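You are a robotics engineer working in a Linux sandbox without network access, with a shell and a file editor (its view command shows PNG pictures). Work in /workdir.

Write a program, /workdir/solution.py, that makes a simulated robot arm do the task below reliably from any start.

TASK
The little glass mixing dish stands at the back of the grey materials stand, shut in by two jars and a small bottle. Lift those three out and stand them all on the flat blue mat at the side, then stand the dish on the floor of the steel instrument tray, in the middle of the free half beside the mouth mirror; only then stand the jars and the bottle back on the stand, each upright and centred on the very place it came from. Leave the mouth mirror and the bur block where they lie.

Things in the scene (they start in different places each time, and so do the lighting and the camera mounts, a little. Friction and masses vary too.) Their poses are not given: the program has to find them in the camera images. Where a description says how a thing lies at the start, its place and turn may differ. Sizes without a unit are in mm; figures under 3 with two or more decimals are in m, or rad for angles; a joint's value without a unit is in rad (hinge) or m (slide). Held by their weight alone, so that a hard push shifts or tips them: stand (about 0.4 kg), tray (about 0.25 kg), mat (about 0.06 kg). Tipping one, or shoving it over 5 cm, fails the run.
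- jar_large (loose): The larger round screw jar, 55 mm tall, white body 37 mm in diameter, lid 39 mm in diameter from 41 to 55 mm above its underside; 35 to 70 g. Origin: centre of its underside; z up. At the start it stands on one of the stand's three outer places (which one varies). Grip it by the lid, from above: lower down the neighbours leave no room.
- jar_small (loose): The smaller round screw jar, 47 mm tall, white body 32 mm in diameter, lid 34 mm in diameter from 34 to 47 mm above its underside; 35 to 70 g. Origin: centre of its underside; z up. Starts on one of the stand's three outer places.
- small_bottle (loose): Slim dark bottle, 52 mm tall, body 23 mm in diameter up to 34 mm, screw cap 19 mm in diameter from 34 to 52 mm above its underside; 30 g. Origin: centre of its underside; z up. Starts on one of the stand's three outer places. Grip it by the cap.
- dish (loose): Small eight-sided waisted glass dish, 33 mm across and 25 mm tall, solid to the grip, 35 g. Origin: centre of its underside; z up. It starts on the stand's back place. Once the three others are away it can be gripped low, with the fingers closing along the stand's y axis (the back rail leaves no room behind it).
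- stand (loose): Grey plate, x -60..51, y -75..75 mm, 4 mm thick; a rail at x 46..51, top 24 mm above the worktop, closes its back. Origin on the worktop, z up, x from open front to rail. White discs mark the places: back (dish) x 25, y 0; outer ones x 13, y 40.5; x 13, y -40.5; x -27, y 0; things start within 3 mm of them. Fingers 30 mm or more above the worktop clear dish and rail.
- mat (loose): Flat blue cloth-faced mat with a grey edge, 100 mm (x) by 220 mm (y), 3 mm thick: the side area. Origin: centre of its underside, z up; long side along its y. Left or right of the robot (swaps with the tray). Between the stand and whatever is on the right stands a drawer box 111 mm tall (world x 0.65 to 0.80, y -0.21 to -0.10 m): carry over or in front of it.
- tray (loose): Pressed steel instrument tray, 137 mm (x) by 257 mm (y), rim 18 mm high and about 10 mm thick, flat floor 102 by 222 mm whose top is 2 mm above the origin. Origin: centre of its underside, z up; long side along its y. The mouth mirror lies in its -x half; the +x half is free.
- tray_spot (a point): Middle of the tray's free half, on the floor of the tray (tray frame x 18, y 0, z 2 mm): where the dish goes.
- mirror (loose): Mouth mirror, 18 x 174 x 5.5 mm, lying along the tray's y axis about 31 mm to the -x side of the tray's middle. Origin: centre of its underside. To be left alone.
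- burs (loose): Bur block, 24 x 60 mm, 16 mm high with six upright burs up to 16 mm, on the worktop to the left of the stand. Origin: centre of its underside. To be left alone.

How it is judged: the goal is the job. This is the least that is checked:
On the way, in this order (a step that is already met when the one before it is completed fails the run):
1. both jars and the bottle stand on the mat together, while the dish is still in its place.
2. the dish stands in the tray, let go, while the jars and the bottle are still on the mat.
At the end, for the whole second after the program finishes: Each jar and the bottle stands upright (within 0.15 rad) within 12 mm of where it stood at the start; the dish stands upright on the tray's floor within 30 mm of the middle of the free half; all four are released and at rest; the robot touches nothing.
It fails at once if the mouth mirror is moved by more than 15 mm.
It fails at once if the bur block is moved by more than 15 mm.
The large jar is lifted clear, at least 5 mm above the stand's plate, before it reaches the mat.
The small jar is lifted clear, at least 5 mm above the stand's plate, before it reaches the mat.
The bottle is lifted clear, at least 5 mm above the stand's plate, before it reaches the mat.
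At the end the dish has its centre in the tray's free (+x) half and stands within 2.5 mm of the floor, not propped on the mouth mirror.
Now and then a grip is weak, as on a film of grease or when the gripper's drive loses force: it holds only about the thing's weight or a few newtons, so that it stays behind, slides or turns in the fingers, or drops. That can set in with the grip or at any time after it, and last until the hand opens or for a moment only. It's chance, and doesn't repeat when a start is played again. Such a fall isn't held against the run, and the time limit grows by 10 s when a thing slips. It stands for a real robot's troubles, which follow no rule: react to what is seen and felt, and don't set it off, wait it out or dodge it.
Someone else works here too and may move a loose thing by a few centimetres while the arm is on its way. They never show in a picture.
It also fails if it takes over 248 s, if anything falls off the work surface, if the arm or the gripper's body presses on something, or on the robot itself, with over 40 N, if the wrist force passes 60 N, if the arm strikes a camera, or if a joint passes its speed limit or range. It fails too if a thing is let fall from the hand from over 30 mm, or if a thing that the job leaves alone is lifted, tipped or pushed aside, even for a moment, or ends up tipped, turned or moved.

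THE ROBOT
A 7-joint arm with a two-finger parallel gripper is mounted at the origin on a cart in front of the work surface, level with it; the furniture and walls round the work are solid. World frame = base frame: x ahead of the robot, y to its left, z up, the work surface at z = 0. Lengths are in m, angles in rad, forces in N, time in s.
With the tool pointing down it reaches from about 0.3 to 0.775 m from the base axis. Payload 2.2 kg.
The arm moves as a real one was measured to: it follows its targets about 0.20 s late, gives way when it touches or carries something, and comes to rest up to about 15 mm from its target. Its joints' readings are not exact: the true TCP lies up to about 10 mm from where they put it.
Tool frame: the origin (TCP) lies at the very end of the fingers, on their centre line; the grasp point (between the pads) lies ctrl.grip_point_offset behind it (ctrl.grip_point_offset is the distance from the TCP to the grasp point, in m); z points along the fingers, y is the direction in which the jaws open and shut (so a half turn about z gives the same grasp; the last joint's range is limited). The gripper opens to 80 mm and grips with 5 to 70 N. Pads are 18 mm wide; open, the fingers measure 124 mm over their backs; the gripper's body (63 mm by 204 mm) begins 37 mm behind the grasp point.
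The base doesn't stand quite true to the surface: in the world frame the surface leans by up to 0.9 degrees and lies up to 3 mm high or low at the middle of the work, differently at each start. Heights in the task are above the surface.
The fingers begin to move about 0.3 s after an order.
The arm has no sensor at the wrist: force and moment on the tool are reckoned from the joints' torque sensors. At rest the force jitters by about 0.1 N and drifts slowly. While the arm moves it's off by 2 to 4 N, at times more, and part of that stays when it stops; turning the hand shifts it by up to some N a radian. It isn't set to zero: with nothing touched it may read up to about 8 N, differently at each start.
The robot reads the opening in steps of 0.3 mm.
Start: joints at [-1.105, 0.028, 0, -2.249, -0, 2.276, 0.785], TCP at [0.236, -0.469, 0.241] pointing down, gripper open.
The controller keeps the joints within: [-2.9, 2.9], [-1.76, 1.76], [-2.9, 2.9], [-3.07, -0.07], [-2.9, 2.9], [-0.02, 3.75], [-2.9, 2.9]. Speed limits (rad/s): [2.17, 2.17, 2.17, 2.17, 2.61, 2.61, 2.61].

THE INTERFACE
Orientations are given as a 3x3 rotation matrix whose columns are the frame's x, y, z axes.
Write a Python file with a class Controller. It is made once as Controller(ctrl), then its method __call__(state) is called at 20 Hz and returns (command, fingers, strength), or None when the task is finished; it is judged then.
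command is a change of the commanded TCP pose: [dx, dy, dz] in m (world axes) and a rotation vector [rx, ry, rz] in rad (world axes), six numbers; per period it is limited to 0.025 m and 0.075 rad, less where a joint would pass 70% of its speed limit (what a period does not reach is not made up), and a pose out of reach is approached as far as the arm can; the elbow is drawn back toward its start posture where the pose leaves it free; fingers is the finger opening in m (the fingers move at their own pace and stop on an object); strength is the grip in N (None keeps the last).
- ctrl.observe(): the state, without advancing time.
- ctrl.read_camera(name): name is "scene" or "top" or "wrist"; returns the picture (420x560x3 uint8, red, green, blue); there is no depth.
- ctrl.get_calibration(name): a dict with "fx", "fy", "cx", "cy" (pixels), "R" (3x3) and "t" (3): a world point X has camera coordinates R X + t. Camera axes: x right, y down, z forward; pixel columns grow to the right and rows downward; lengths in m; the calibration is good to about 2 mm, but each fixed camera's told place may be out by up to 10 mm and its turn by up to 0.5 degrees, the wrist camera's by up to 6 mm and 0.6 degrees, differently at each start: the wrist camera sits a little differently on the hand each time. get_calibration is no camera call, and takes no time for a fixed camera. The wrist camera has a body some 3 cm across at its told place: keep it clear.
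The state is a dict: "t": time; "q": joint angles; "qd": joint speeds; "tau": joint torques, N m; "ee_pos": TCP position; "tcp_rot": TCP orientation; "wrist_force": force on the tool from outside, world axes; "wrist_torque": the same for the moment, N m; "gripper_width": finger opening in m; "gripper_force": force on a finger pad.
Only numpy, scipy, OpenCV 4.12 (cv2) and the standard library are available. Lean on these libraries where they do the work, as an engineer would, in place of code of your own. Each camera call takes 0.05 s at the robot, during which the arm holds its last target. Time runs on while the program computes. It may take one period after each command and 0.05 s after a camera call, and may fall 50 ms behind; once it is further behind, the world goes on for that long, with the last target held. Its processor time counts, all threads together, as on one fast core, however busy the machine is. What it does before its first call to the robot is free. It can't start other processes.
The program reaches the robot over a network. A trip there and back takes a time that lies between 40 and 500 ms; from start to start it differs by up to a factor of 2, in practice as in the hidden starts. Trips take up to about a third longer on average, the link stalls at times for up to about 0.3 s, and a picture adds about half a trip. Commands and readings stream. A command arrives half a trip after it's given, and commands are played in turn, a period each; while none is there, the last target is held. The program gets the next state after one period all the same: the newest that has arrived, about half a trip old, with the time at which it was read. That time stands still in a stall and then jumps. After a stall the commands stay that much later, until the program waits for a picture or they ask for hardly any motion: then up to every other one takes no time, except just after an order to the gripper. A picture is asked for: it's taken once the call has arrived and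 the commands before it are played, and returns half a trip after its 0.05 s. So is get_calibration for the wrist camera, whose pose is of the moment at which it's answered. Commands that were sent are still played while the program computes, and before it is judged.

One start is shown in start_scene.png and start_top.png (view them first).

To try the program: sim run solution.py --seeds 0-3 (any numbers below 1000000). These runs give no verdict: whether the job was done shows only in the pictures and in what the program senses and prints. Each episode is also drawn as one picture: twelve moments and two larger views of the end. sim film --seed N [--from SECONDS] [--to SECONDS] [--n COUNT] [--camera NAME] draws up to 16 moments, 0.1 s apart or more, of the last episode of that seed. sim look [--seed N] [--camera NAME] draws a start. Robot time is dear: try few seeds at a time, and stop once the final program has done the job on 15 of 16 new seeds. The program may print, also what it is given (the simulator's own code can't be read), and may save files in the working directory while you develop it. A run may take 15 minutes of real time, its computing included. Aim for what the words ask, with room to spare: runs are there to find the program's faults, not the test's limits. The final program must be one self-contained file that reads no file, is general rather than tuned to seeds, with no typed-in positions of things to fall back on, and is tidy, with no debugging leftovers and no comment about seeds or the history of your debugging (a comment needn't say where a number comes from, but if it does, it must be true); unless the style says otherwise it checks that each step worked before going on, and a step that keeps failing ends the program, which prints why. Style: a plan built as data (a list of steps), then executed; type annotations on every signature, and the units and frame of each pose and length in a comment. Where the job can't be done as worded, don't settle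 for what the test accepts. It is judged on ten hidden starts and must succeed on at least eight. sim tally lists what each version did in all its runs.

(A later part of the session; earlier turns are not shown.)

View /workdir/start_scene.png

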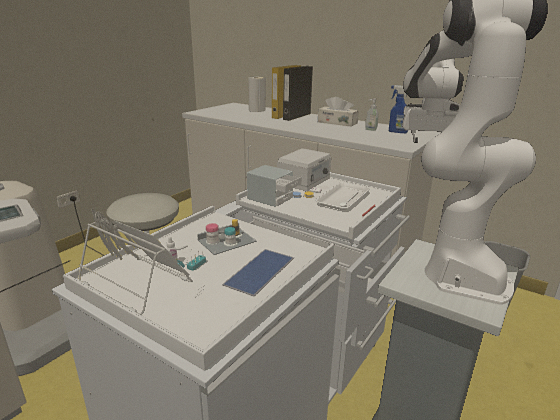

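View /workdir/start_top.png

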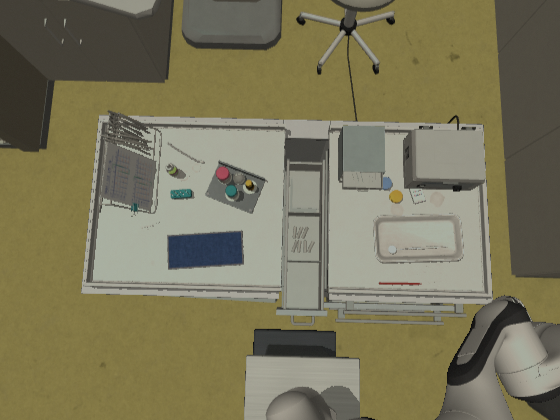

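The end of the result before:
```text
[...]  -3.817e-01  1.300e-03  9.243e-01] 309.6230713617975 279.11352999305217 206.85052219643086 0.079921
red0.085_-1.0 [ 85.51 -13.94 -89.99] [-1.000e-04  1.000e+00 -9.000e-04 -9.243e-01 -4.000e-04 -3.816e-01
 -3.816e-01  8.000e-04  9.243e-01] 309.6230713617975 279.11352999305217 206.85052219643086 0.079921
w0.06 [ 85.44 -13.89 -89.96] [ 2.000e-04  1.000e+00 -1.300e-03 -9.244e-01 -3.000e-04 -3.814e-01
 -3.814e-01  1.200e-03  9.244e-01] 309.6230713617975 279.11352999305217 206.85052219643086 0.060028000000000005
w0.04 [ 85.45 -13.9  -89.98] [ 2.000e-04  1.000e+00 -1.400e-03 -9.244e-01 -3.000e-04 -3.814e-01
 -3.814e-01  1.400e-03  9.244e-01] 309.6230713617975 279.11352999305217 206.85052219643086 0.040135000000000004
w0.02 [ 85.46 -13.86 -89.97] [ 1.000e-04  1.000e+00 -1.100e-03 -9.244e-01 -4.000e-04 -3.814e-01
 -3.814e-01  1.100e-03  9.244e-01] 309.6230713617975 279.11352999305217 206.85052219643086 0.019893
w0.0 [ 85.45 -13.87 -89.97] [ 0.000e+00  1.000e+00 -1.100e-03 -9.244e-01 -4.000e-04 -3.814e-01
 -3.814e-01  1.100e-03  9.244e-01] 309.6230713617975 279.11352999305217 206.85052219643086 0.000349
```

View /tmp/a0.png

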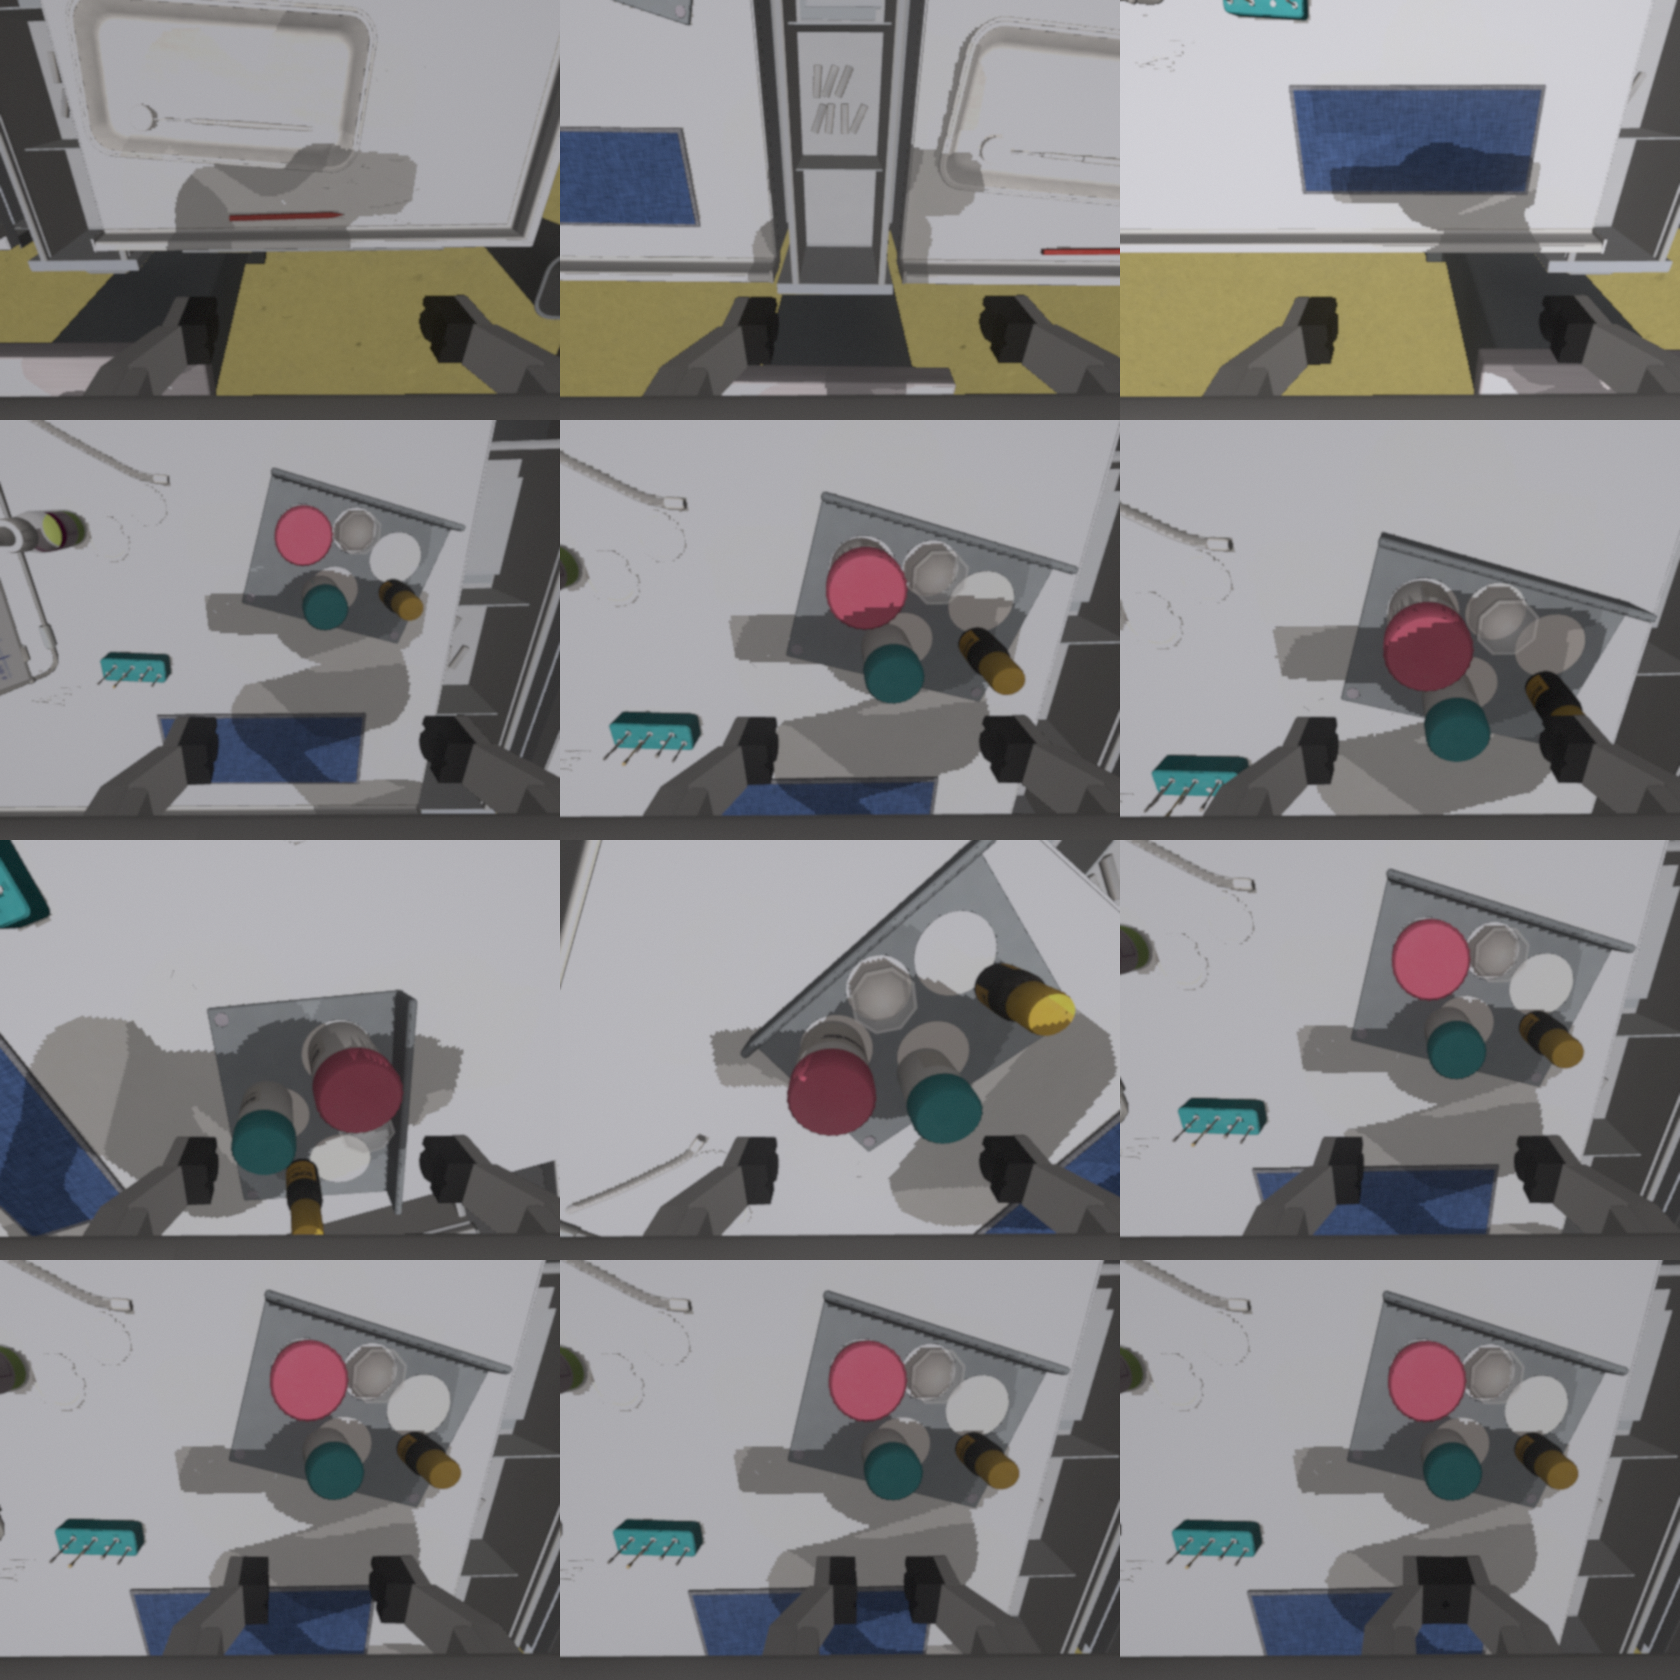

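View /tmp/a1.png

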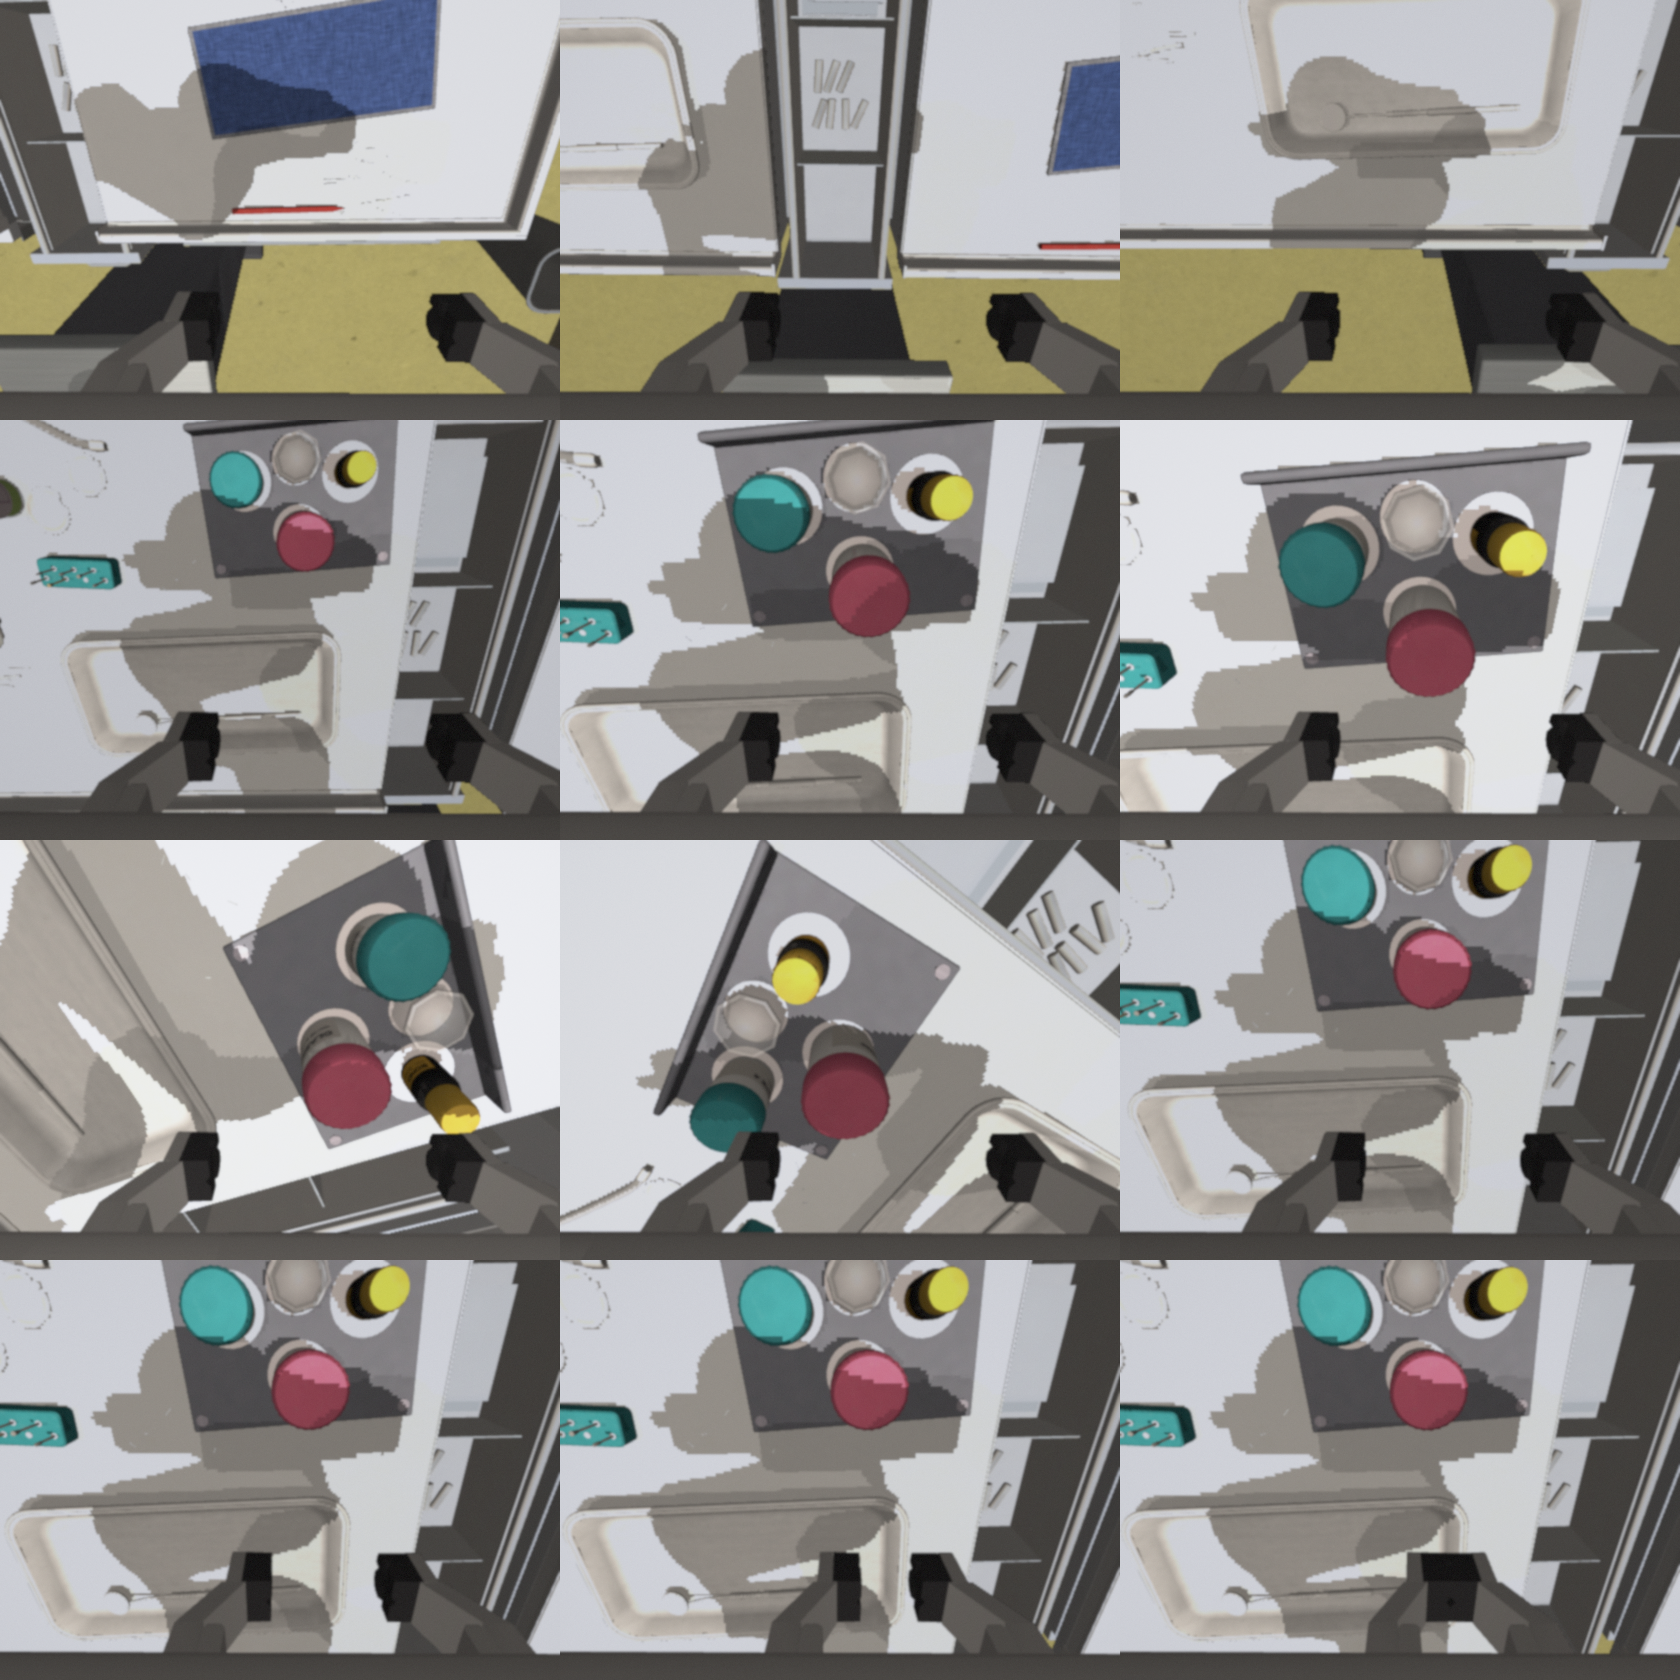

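```bash
cd /workdir; python3 -c "import matplotlib; print(matplotlib.__version__)"; python3 -c "
import cv2,numpy as np,pickle,glob
from scipy.spatial.transform import Rotation as Ro
rows=[]
for j,f in enumerate(sorted(glob.glob('data/p1*'))):
    log,p=pickle.load(open(f,'rb'))
    d={x['tag']:x for x in p}
    for t in ['start','left' if j else 'red0.085_-1.0']:
        im=d[t]['im'][280:380,150:490,::-1]
        im=(255*(im/255.)**0.5).astype(np.uint8)
        rows.append(cv2.resize(im,None,fx=5,fy=5,interpolation=cv2.INTER_CUBIC))
    if j==0:
      for i,(s,pp,R,w) in enumerate(log):
        if i%3==0 and i<330: print(i,round(s['t'],2),np.round(pp*1e3,1),np.round((s['ee_pos']-pp)*1e3,1),np.round(np.degrees(Ro.from_matrix(s['tcp_rot']@R.T).as_rotvec()),2),np.round(s['wrist_force'],1))
      for i,(s,pp,R,w) in enumerate(log[-96:-48]): print(round(s['t'],2),w,round(s['gripper_width'],4),end=' | ')
cv2.imwrite('/tmp/a.png',np.vstack(rows))
"
```

View /tmp/a.png

```text
0 0.0 [ 236.4 -468.8  241.2] [-0.5 -0.5  0.1] [-0.   -0.   -0.17] [-5.6 -1.3 -1.2]
3 1.69 [ 243.4 -462.4  240.4] [-7.5 -6.9  0.9] [-0.   -0.   -2.57] [-5.5 -1.3 -1.2]
6 1.87 [ 257.3 -449.6  238.8] [-21.3 -19.6   2.5] [-0.   -0.   -7.34] [-5.4 -1.3 -1.3]
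9 1.93 [ 276.4 -432.   236.6] [-40.5 -37.2   4.7] [ -0.    -0.   -13.92] [-5.4 -1.4 -1.2]
12 2.15 [ 299.1 -411.2  234. ] [-61.  -57.    7.3] [ 0.000e+00 -1.000e-02 -2.131e+01] [-6.6 -0.6 -1.1]
15 2.29 [ 323.8 -388.5  231.1] [-76.8 -73.9   9. ] [  0.13   0.08 -27.28] [-7.3  0.  -0.2]
18 2.43 [ 348.7 -365.5  228.2] [-86.1 -84.7   8.7] [  0.43   0.37 -31.25] [-3.9 -1.8 -1.1]
21 2.58 [ 372.3 -343.9  225.5] [-87.8 -88.3   7.3] [  0.73   0.72 -32.75] [-4.  -0.4 -0.7]
24 2.76 [ 392.8 -325.   223.1] [-79.4 -82.    5.5] [  0.81   0.85 -30.64] [-2.9 -0.9 -1. ]
27 2.91 [ 408.6 -310.5  221.3] [-69.8 -72.7   4.7] [  0.78   0.84 -27.65] [-2.9 -1.3 -0.6]
30 3.06 [ 418.1 -301.8  220.2] [-55.  -57.3   3.9] [  0.74   0.76 -22.54] [-1.7 -1.8 -2.2]
33 3.18 [ 420. -300.  220.] [-39.  -40.    3.6] [  0.68   0.64 -16.71] [-1.1 -2.7 -1.1]
36 3.34 [ 420. -300.  220.] [-20.3 -19.1   3.9] [ 0.59  0.45 -9.64] [-0.9 -2.8 -0.8]
39 3.43 [ 420. -300.  220.] [-12.2  -9.3   3.7] [ 0.56  0.36 -6.37] [ 1.4 -2.6 -1.1]
42 3.64 [ 420. -300.  220.] [-1.8  3.6  2. ] [ 0.57  0.28 -1.94] [ 0.8  0.1 -1.7]
45 3.81 [ 420. -300.  220.] [-0.6  5.2  1.1] [ 0.6   0.29 -1.07] [-1.7 -0.8 -0.9]
48 3.91 [ 420. -300.  220.] [-1.   4.6  0.9] [ 0.6   0.29 -0.95] [-1.3 -0.1 -1.8]
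51 3.97 [ 420. -300.  220.] [-1.2  4.2  0.9] [ 0.6   0.29 -0.92] [-1.6 -0.4 -1. ]
54 4.2 [ 420. -300.  220.] [-1.4  3.9  0.9] [ 0.58  0.3  -0.87] [-1.4 -0.7 -1. ]
57 5.32 [ 420.4 -295.9  219.7] [-1.8 -0.1  1.1] [ 0.53  0.34 -0.82] [-1.1 -0.9 -0.8]
60 5.47 [ 422.5 -276.4  218.3] [ -3.9 -19.6   2.5] [ 0.53  0.34 -0.82] [-0.9 -0.8 -1. ]
63 5.62 [ 425.9 -244.5  216. ] [ -7.3 -51.6   4.8] [ 0.53  0.34 -0.82] [-1.  -0.8 -0.9]
66 5.78 [ 430.3 -204.3  213.2] [-10.7 -90.4   7.7] [ 0.53  0.34 -0.64] [-2.1 -1.4 -1.6]
69 5.92 [ 435. -160.  210.] [ -11.5 -125.7    8.8] [0.64 0.51 0.33] [-2.6 -2.  -1.2]
72 6.08 [ 439.7 -115.7  206.8] [ -11.1 -152.9    6.9] [0.77 0.78 0.81] [-0.9 -3.7 -1.9]
75 6.21 [444.1 -75.5 204. ] [  -9.9 -167.2    5.4] [0.77 1.06 1.04] [ 0.1 -3.  -0. ]
78 6.38 [447.5 -43.6 201.7] [  -5.4 -151.2    3.8] [0.46 1.37 1.44] [-1.2 -3.1 -0.8]
81 6.5 [449.6 -24.1 200.3] [  -3.  -130.8    3.4] [0.26 1.42 1.63] [-0.8 -3.3  0.4]
84 6.67 [450. -20. 200.] [  0.2 -84.3   1.4] [0.03 1.37 1.74] [ 0.5 -1.  -1.5]
87 6.74 [450. -20. 200.] [  1.3 -63.9   0.4] [-0.08  1.34  1.75] [-0.6 -1.5 -0.4]
90 6.97 [450. -20. 200.] [  3.4 -17.2  -2.2] [-0.35  1.24  1.72] [-0.4 -2.5 -2.8]
93 7.08 [450. -20. 200.] [ 3.8 -4.4 -2.9] [-0.4   1.21  1.66] [-0.7 -1.7 -0.6]
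96 7.28 [450. -20. 200.] [ 3.9  0.2 -3.1] [-0.39  1.19  1.51] [ 0.8 -1.8 -0.8]
99 7.38 [450. -20. 200.] [ 3.8 -1.3 -3. ] [-0.34  1.17  1.31] [ 0.9 -0.6 -1.3]
102 7.54 [450. -20. 200.] [ 3.8 -2.5 -2.8] [-0.26  1.15  1.14] [-0.3 -1.1 -2.2]
105 7.72 [450. -20. 200.] [ 3.7 -2.1 -2.7] [-0.18  1.13  1.17] [-0.3 -1.  -2.9]
108 8.63 [449.5 -15.8 200. ] [ 4.1 -5.5 -2.5] [0.05 1.1  1.08] [ 0.7 -0.1 -3.1]
111 8.78 [447.3   4.3 200. ] [  6.3 -25.6  -2.5] [0.05 1.1  1.07] [ 0.8 -0.1 -3.1]
114 8.92 [443.7  37.1 200. ] [ 10.  -58.3  -2.5] [0.05 1.1  1.07] [ 0.7 -0.1 -3.1]
117 9.06 [439.1  77.9 200. ] [ 14.4 -98.4  -2.6] [0.06 1.11 1.05] [ 0.4 -1.4 -2.9]
120 9.23 [434.2 122.5 200. ] [  18.8 -130.5   -3.5] [0.03 1.21 1.  ] [-0.1 -2.8  0.2]
123 9.38 [429.3 166.3 200. ] [  22.2 -149.    -4.6] [-0.11  1.31  1.11] [-0.8 -3.5 -1.4]
126 9.53 [425. 205. 200.] [  22.5 -145.6   -4.8] [-0.42  1.27  1.37] [-1.  -2.  -0.3]
129 9.68 [421.8 234.  200. ] [  18.1 -129.8   -4.9] [-0.7   1.06  1.53] [-0.8 -2.6 -1.2]
132 9.81 [420.1 248.9 200. ] [  11.  -108.2   -4.1] [-0.87  0.76  1.54] [ 0.3 -3.  -0.6]
135 9.92 [420. 250. 200.] [  4.5 -79.7  -1.6] [-0.84  0.31  1.45] [-2.2 -0.6 -0.3]
138 10.07 [420. 250. 200.] [ -2.3 -41.3   1.6] [-0.39 -0.18  1.2 ] [-0.7 -0.1 -0.6]
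141 10.28 [420. 250. 200.] [-6.5 -9.   1.6] [ 0.35 -0.12  0.87] [-2.9 -1.4 -0.5]
144 10.4 [420. 250. 200.] [-6.7 -1.2  0.3] [0.6  0.09 0.77] [-2.7 -2.3 -0.5]
147 10.56 [420. 250. 200.] [-5.  -1.2 -1. ] [0.7  0.28 0.53] [-2.  -1.5 -1. ]
150 10.72 [420. 250. 200.] [-3.8 -2.5 -1.4] [0.74 0.33 0.31] [-2.3 -1.4 -1.2]
153 10.86 [420. 250. 200.] [-3.8 -2.3 -1.4] [0.75 0.33 0.32] [-2.5 -1.1 -0.9]
156 11.03 [420. 250. 200.] [-4.  -1.9 -1.3] [0.77 0.33 0.37] [-2.2 -0.6 -0.8]
159 11.94 [432.1 247.5 198.8] [-16.1   0.7  -0. ] [0.8  0.34 0.37] [-1.8 -0.3 -1. ]
162 12.09 [462.9 241.  195.7] [-46.9   7.2   3.1] [0.8  0.34 0.37] [-1.9 -0.2 -1. ]
165 12.25 [504.5 232.2 191.5] [-88.3  15.8   7.3] [0.8  0.33 0.36] [-2.1  0.1 -1.2]
168 12.38 [548.7 222.9 187. ] [-128.5   23.9   12.4] [0.75 0.13 0.28] [-2.9  0.6  0.9]
171 12.54 [587.6 214.7 183.1] [-147.2   27.1   17.9] [ 0.78 -0.56 -0.42] [-2.8 -0.9 -1.2]
174 12.69 [613.1 209.3 180.6] [-145.2   26.4   19. ] [ 0.91 -0.87 -0.88] [-3.6 -1.7 -0.2]
177 12.82 [618.6 208.2 180. ] [-120.4   21.6   17.5] [ 0.91 -0.97 -0.92] [-1.8 -1.2 -1.5]
180 12.97 [618.6 208.2 180. ] [-79.2  12.2  14.7] [ 0.93 -0.97 -0.99] [-1.1 -1.2 -0.4]
183 13.11 [618.6 208.2 180. ] [-44.7   3.9  10. ] [ 0.93 -0.83 -1.08] [-0.3 -1.4 -1.2]
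186 13.22 [618.6 208.2 180. ] [-22.   -0.8   4.8] [ 0.92 -0.64 -1.12] [-0.1 -3.1 -1.2]
189 13.44 [618.6 208.2 180. ] [-5.3 -1.  -2.9] [ 0.9  -0.34 -1.07] [-1.5 -0.3 -1.6]
192 13.58 [618.6 208.2 180. ] [-3.5 -0.4 -3.3] [ 0.9  -0.28 -1.03] [-1.6 -1.1 -1.5]
195 13.73 [618.6 208.2 180. ] [-3.1  0.1 -2.3] [ 0.9  -0.3  -0.99] [-1.1 -0.4 -1.4]
198 13.88 [618.6 208.2 180. ] [-2.9  0.3 -2.1] [ 0.83 -0.33 -0.94] [-1.2 -0.5 -1.7]
201 14.79 [620.4 208.2 173.9] [-4.4 -0.5  3.7] [ 0.45 -0.45 -0.79] [-0.5 -0.3 -1.3]
204 14.95 [627.3 208.2 149.8] [-11.3  -0.6  27.9] [ 0.45 -0.45 -0.79] [-0.5 -0.4 -1.3]
207 15.08 [635.  208.2 122.8] [-19.   -0.6  54.9] [ 0.44 -0.45 -0.79] [-0.5 -0.5 -1.2]
210 15.25 [638.6 208.2 110. ] [-22.8  -1.1  65.4] [ 0.35 -0.29 -0.79] [-0.3 -0.8 -1.4]
213 15.39 [638.6 208.2 110. ] [-22.3  -2.5  53.4] [ 0.08  0.39 -0.8 ] [-2.7 -1.5  0.5]
216 15.56 [638.6 208.2 110. ] [-18.2  -3.3  33.2] [ 0.02  0.7  -0.82] [-1.  -2.3 -0.2]
219 15.68 [638.6 208.2 110. ] [-13.8  -3.6  14.8] [ 0.01  0.8  -0.83] [-1.9 -2.7 -0.3]
222 15.84 [638.6 208.2 110. ] [-9.7 -3.7 -1.2] [-0.05  1.01 -0.83] [-2.7 -2.1 -0.6]
225 15.95 [638.6 208.2 110. ] [-7.9 -3.2 -3.6] [-0.08  0.98 -0.8 ] [-1.5 -1.7 -1.2]
228 16.16 [638.6 208.2 110. ] [-5.3 -1.9 -1.2] [-0.04  0.62 -0.74] [-2.9 -1.8 -1.2]
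231 16.29 [638.6 208.2 110. ] [-4.9 -1.8 -0.8] [-0.08  0.55 -0.71] [-3.8 -2.4 -2.2]
234 16.44 [639.1 208.2 109.4] [-5.3 -2.  -0.3] [-0.14  0.53 -0.69] [-3.7 -2.3 -1.6]
237 17.35 [644.6 208.2 102.5] [-10.7  -2.4   6.6] [-0.32  0.48 -0.61] [-3.5 -2.  -1.5]
240 17.51 [652.6 208.2  92.5] [-18.7  -2.4  16.5] [-0.32  0.48 -0.61] [-3.3 -2.  -1.5]
243 17.68 [658.2 208.2  85.6] [-24.2  -2.5  23.5] [-0.33  0.48 -0.61] [-2.9 -1.8 -1.4]
246 17.82 [658.6 208.2  85. ] [-22.8  -3.   22.4] [-0.36  0.45 -0.59] [-2.  -1.3 -0.3]
249 17.98 [658.6 208.2  85. ] [-17.6  -3.8  15.3] [-0.46  0.49 -0.58] [-1.7 -1.2 -0.5]
252 18.12 [658.6 208.2  85. ] [-12.4  -4.1   7.1] [-0.54  0.57 -0.57] [ 1.5 -1.8  0.1]
255 18.28 [658.6 208.2  85. ] [-8.2 -3.9  0.2] [-0.59  0.63 -0.55] [-1.  -2.7 -2. ]
258 18.43 [658.6 208.2  85. ] [-6.4 -3.4 -0.7] [-0.55  0.54 -0.54] [-0.2 -3.1 -1.6]
261 18.55 [658.6 208.2  85. ] [-5.7 -3.1  0. ] [-0.52  0.45 -0.53] [-1.  -3.3 -1.3]
264 18.71 [658.6 208.2  85. ] [-5.3 -3.   0.4] [-0.5   0.39 -0.52] [-1.5 -3.2 -1.7]
267 18.84 [658.6 208.2  85. ] [-5.2 -3.1  0.4] [-0.51  0.39 -0.51] [-1.7 -2.9 -1.5]
270 19.75 [658.6 208.2  85. ] [-5.2 -3.3  0.4] [-0.6   0.36 -1.9 ] [-1.6 -2.8 -1.4]
273 19.91 [658.6 208.2  85. ] [-5.2 -3.3  0.4] [-0.61  0.34 -5.84] [-1.7 -2.8 -1.5]
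276 20.06 [658.6 208.2  85. ] [-5.2 -3.3  0.4] [ -0.63   0.31 -11.71] [-1.6 -3.1 -1.6]
279 20.21 [658.6 208.2  85. ] [-5.2 -3.3  0.4] [ -0.65   0.27 -18.26] [-1.9 -2.5 -0.7]
282 20.37 [658.6 208.2  85. ] [-5.2 -3.3  0.4] [ -0.66   0.24 -23.64] [-0.6 -1.7 -1.5]
285 20.5 [658.6 208.2  85. ] [-5.4 -2.7  0.4] [ -0.64   0.23 -28.17] [-0.7 -1.  -0.3]
288 20.64 [658.6 208.2  85. ] [-6.1 -0.3  0.5] [ -0.37   0.39 -30.9 ] [-1.2 -1.8 -1.6]
291 20.82 [658.6 208.2  85. ] [-6.2  0.5  0.8] [ -0.2    0.45 -30.  ] [-0.9 -2.3  0.4]
294 20.97 [658.6 208.2  85. ] [-5.9 -0.   0.8] [ -0.15   0.44 -28.5 ] [-1.1 -1.2 -0.7]
297 21.11 [658.6 208.2  85. ] [-5.7 -0.4  0.8] [ -0.1    0.42 -25.67] [-1.4 -0.  -0.5]
300 21.23 [658.6 208.2  85. ] [-5.7 -0.4  0.8] [ -0.05   0.4  -21.87] [ 0.6 -2.3 -1. ]
303 21.42 [658.6 208.2  85. ] [-5.6 -0.2  0.9] [  0.02   0.38 -13.38] [ 1.3  0.6 -1.5]
306 21.56 [658.6 208.2  85. ] [-5.6 -0.2  0.9] [ 0.08  0.36 -7.73] [-0.3  1.  -0.3]
309 21.68 [658.6 208.2  85. ] [-5.5 -0.2  0.9] [ 0.12  0.36 -4.14] [1.2 1.7 1.1]
312 21.87 [658.6 208.2  85. ] [-5.5 -0.2  1. ] [ 0.13  0.35 -1.64] [0.9 1.  0.4]
315 21.99 [658.6 208.2  85. ] [-5.4 -0.2  1. ] [ 0.13  0.35 -1.13] [1.2 1.1 0.2]
318 22.17 [658.6 208.2  85. ] [-5.4 -0.4  1. ] [ 0.12  0.35 -0.84] [1.5 1.4 0.1]
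321 22.32 [658.6 208.2  85. ] [-5.  -1.6  0.8] [ 0.01  0.32 -0.73] [1.7 2.6 0. ]
324 22.47 [658.6 208.2  85. ] [-4.7 -2.7  0.6] [-0.23  0.26 -0.62] [ 1.3  2.2 -0.4]
327 23.38 [658.6 208.2  85. ] [-4.1 -3.5  0.1] [-0.87  0.08  0.04] [ 1.2  1.3 -0.5]
30.94 0.08 0.0799 | 30.95 0.08 0.0799 | 31.0 0.08 0.0799 | 31.08 0.08 0.0799 | 31.13 0.06 0.0799 | 31.18 0.06 0.0799 | 31.23 0.06 0.0799 | 31.29 0.06 0.0799 | 31.34 0.06 0.0799 | 31.41 0.06 0.0799 | 31.46 0.06 0.0799 | 31.5 0.06 0.0799 | 31.55 0.06 0.0799 | 31.6 0.06 0.0799 | 31.65 0.06 0.0799 | 31.69 0.06 0.0799 | 31.74 0.06 0.0799 | 31.79 0.06 0.0792 | 31.83 0.06 0.0768 | 31.88 0.06 0.0722 | 31.95 0.06 0.066 | 32.0 0.06 0.0621 | 32.05 0.06 0.0607 | 32.1 0.06 0.0604 | 32.15 0.06 0.06 | 32.2 0.06 0.06 | 32.23 0.06 0.06 | 32.25 0.04 0.06 | 33.14 0.04 0.06 | 33.19 0.04 0.06 | 33.23 0.04 0.06 | 33.28 0.04 0.06 | 33.33 0.04 0.06 | 33.38 0.04 0.06 | 33.43 0.04 0.06 | 33.48 0.04 0.06 | 33.52 0.04 0.06 | 33.54 0.04 0.06 | 33.59 0.04 0.06 | 33.7 0.04 0.059 | 33.74 0.04 0.0558 | 33.78 0.04 0.0524 | 33.83 0.04 0.0475 | 33.84 0.04 0.0468 | 33.84 0.04 0.0468 | 33.84 0.04 0.0468 | 33.84 0.04 0.0468 | 34.1 0.04 0.0401 | 
Traceback (most recent call last):
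  File "<string>", line 1, in <module>
    import matplotlib; print(matplotlib.__version__)
    ^^^^^^^^^^^^^^^^^
ModuleNotFoundError: No module named 'matplotlib'
```

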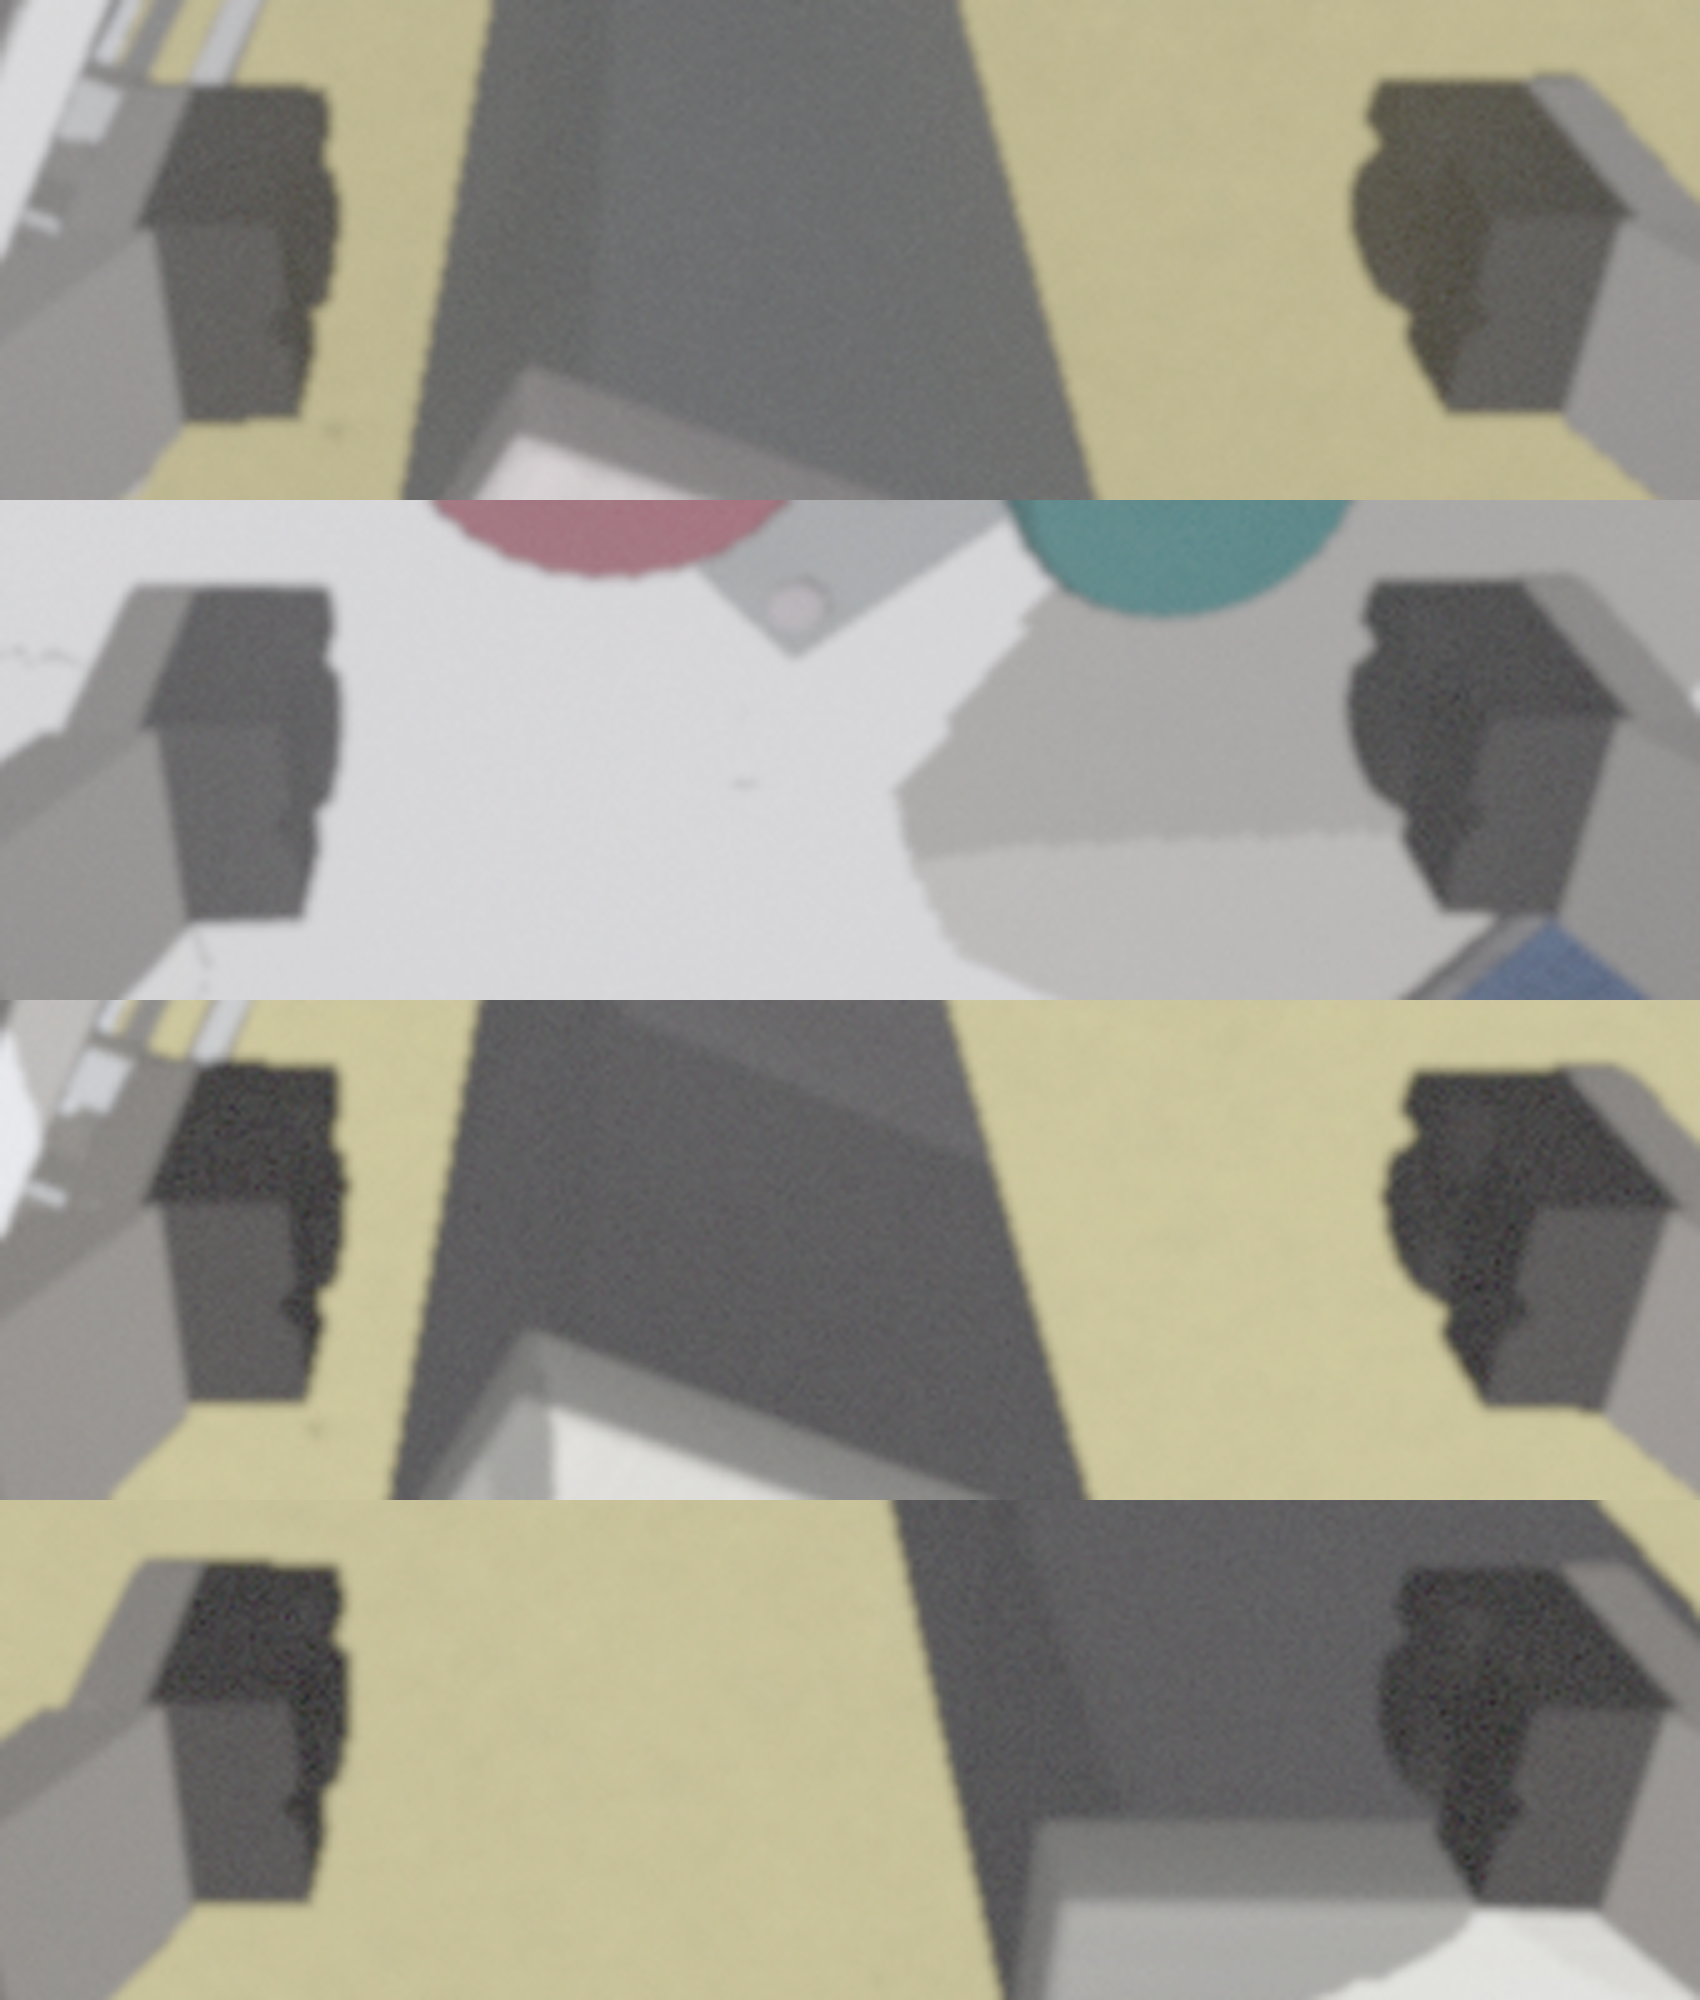

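```bash
cd /workdir; cat > dev/rect.py <<'E'
import cv2,numpy as np,pickle,glob
def rect(x,c,z,half,res):
    k=x['k'];K=np.array([[k['fx'],0,k['cx']],[0,k['fy'],k['cy']],[0,0,1]])
    A=np.array([[0,-res,c[0]+half[0]],[-res,0,c[1]+half[1]],[0,0,z]]);H=K@(k['R']@A+np.outer(k['t'],[0,0,1]))
    return cv2.warpPerspective(x['im'][...,::-1].copy(),H,(int(2*half[1]/res),int(2*half[0]/res)),flags=cv2.INTER_CUBIC|cv2.WARP_INVERSE_MAP)
D=[{x['tag']:x for x in pickle.load(open(f,'rb'))[1]} for f in sorted(glob.glob('data/p1*'))]
def st(a):
    a=a.astype(float);lo,hi=np.percentile(a,[3,99.5]);return np.clip((a-lo)/(hi-lo)*255,0,255).astype(np.uint8)
r1=[st(rect(D[0][t],(0.485,-0.25),0.018,(0.1,0.18),0.0004)) for t in('right','top')]
r2=[st(rect(D[1][t],(0.48,0.23),0.018,(0.1,0.18),0.0004)) for t in('left','top')]
r3=[cv2.resize(x,(900,600),interpolation=cv2.INTER_CUBIC) for x in (D[0]['red0.085_-1.0']['im'][60:260,200:500,::-1],D[0]['scene']['im'][150:350,150:450,::-1])]
cv2.imwrite('/tmp/a.png',np.vstack([np.hstack(r1)[:,:1798],np.hstack(r2)[:,:1798],np.hstack(r3)[:,:1798]]))
E
python3 dev/rect.py
```

View /tmp/a.png

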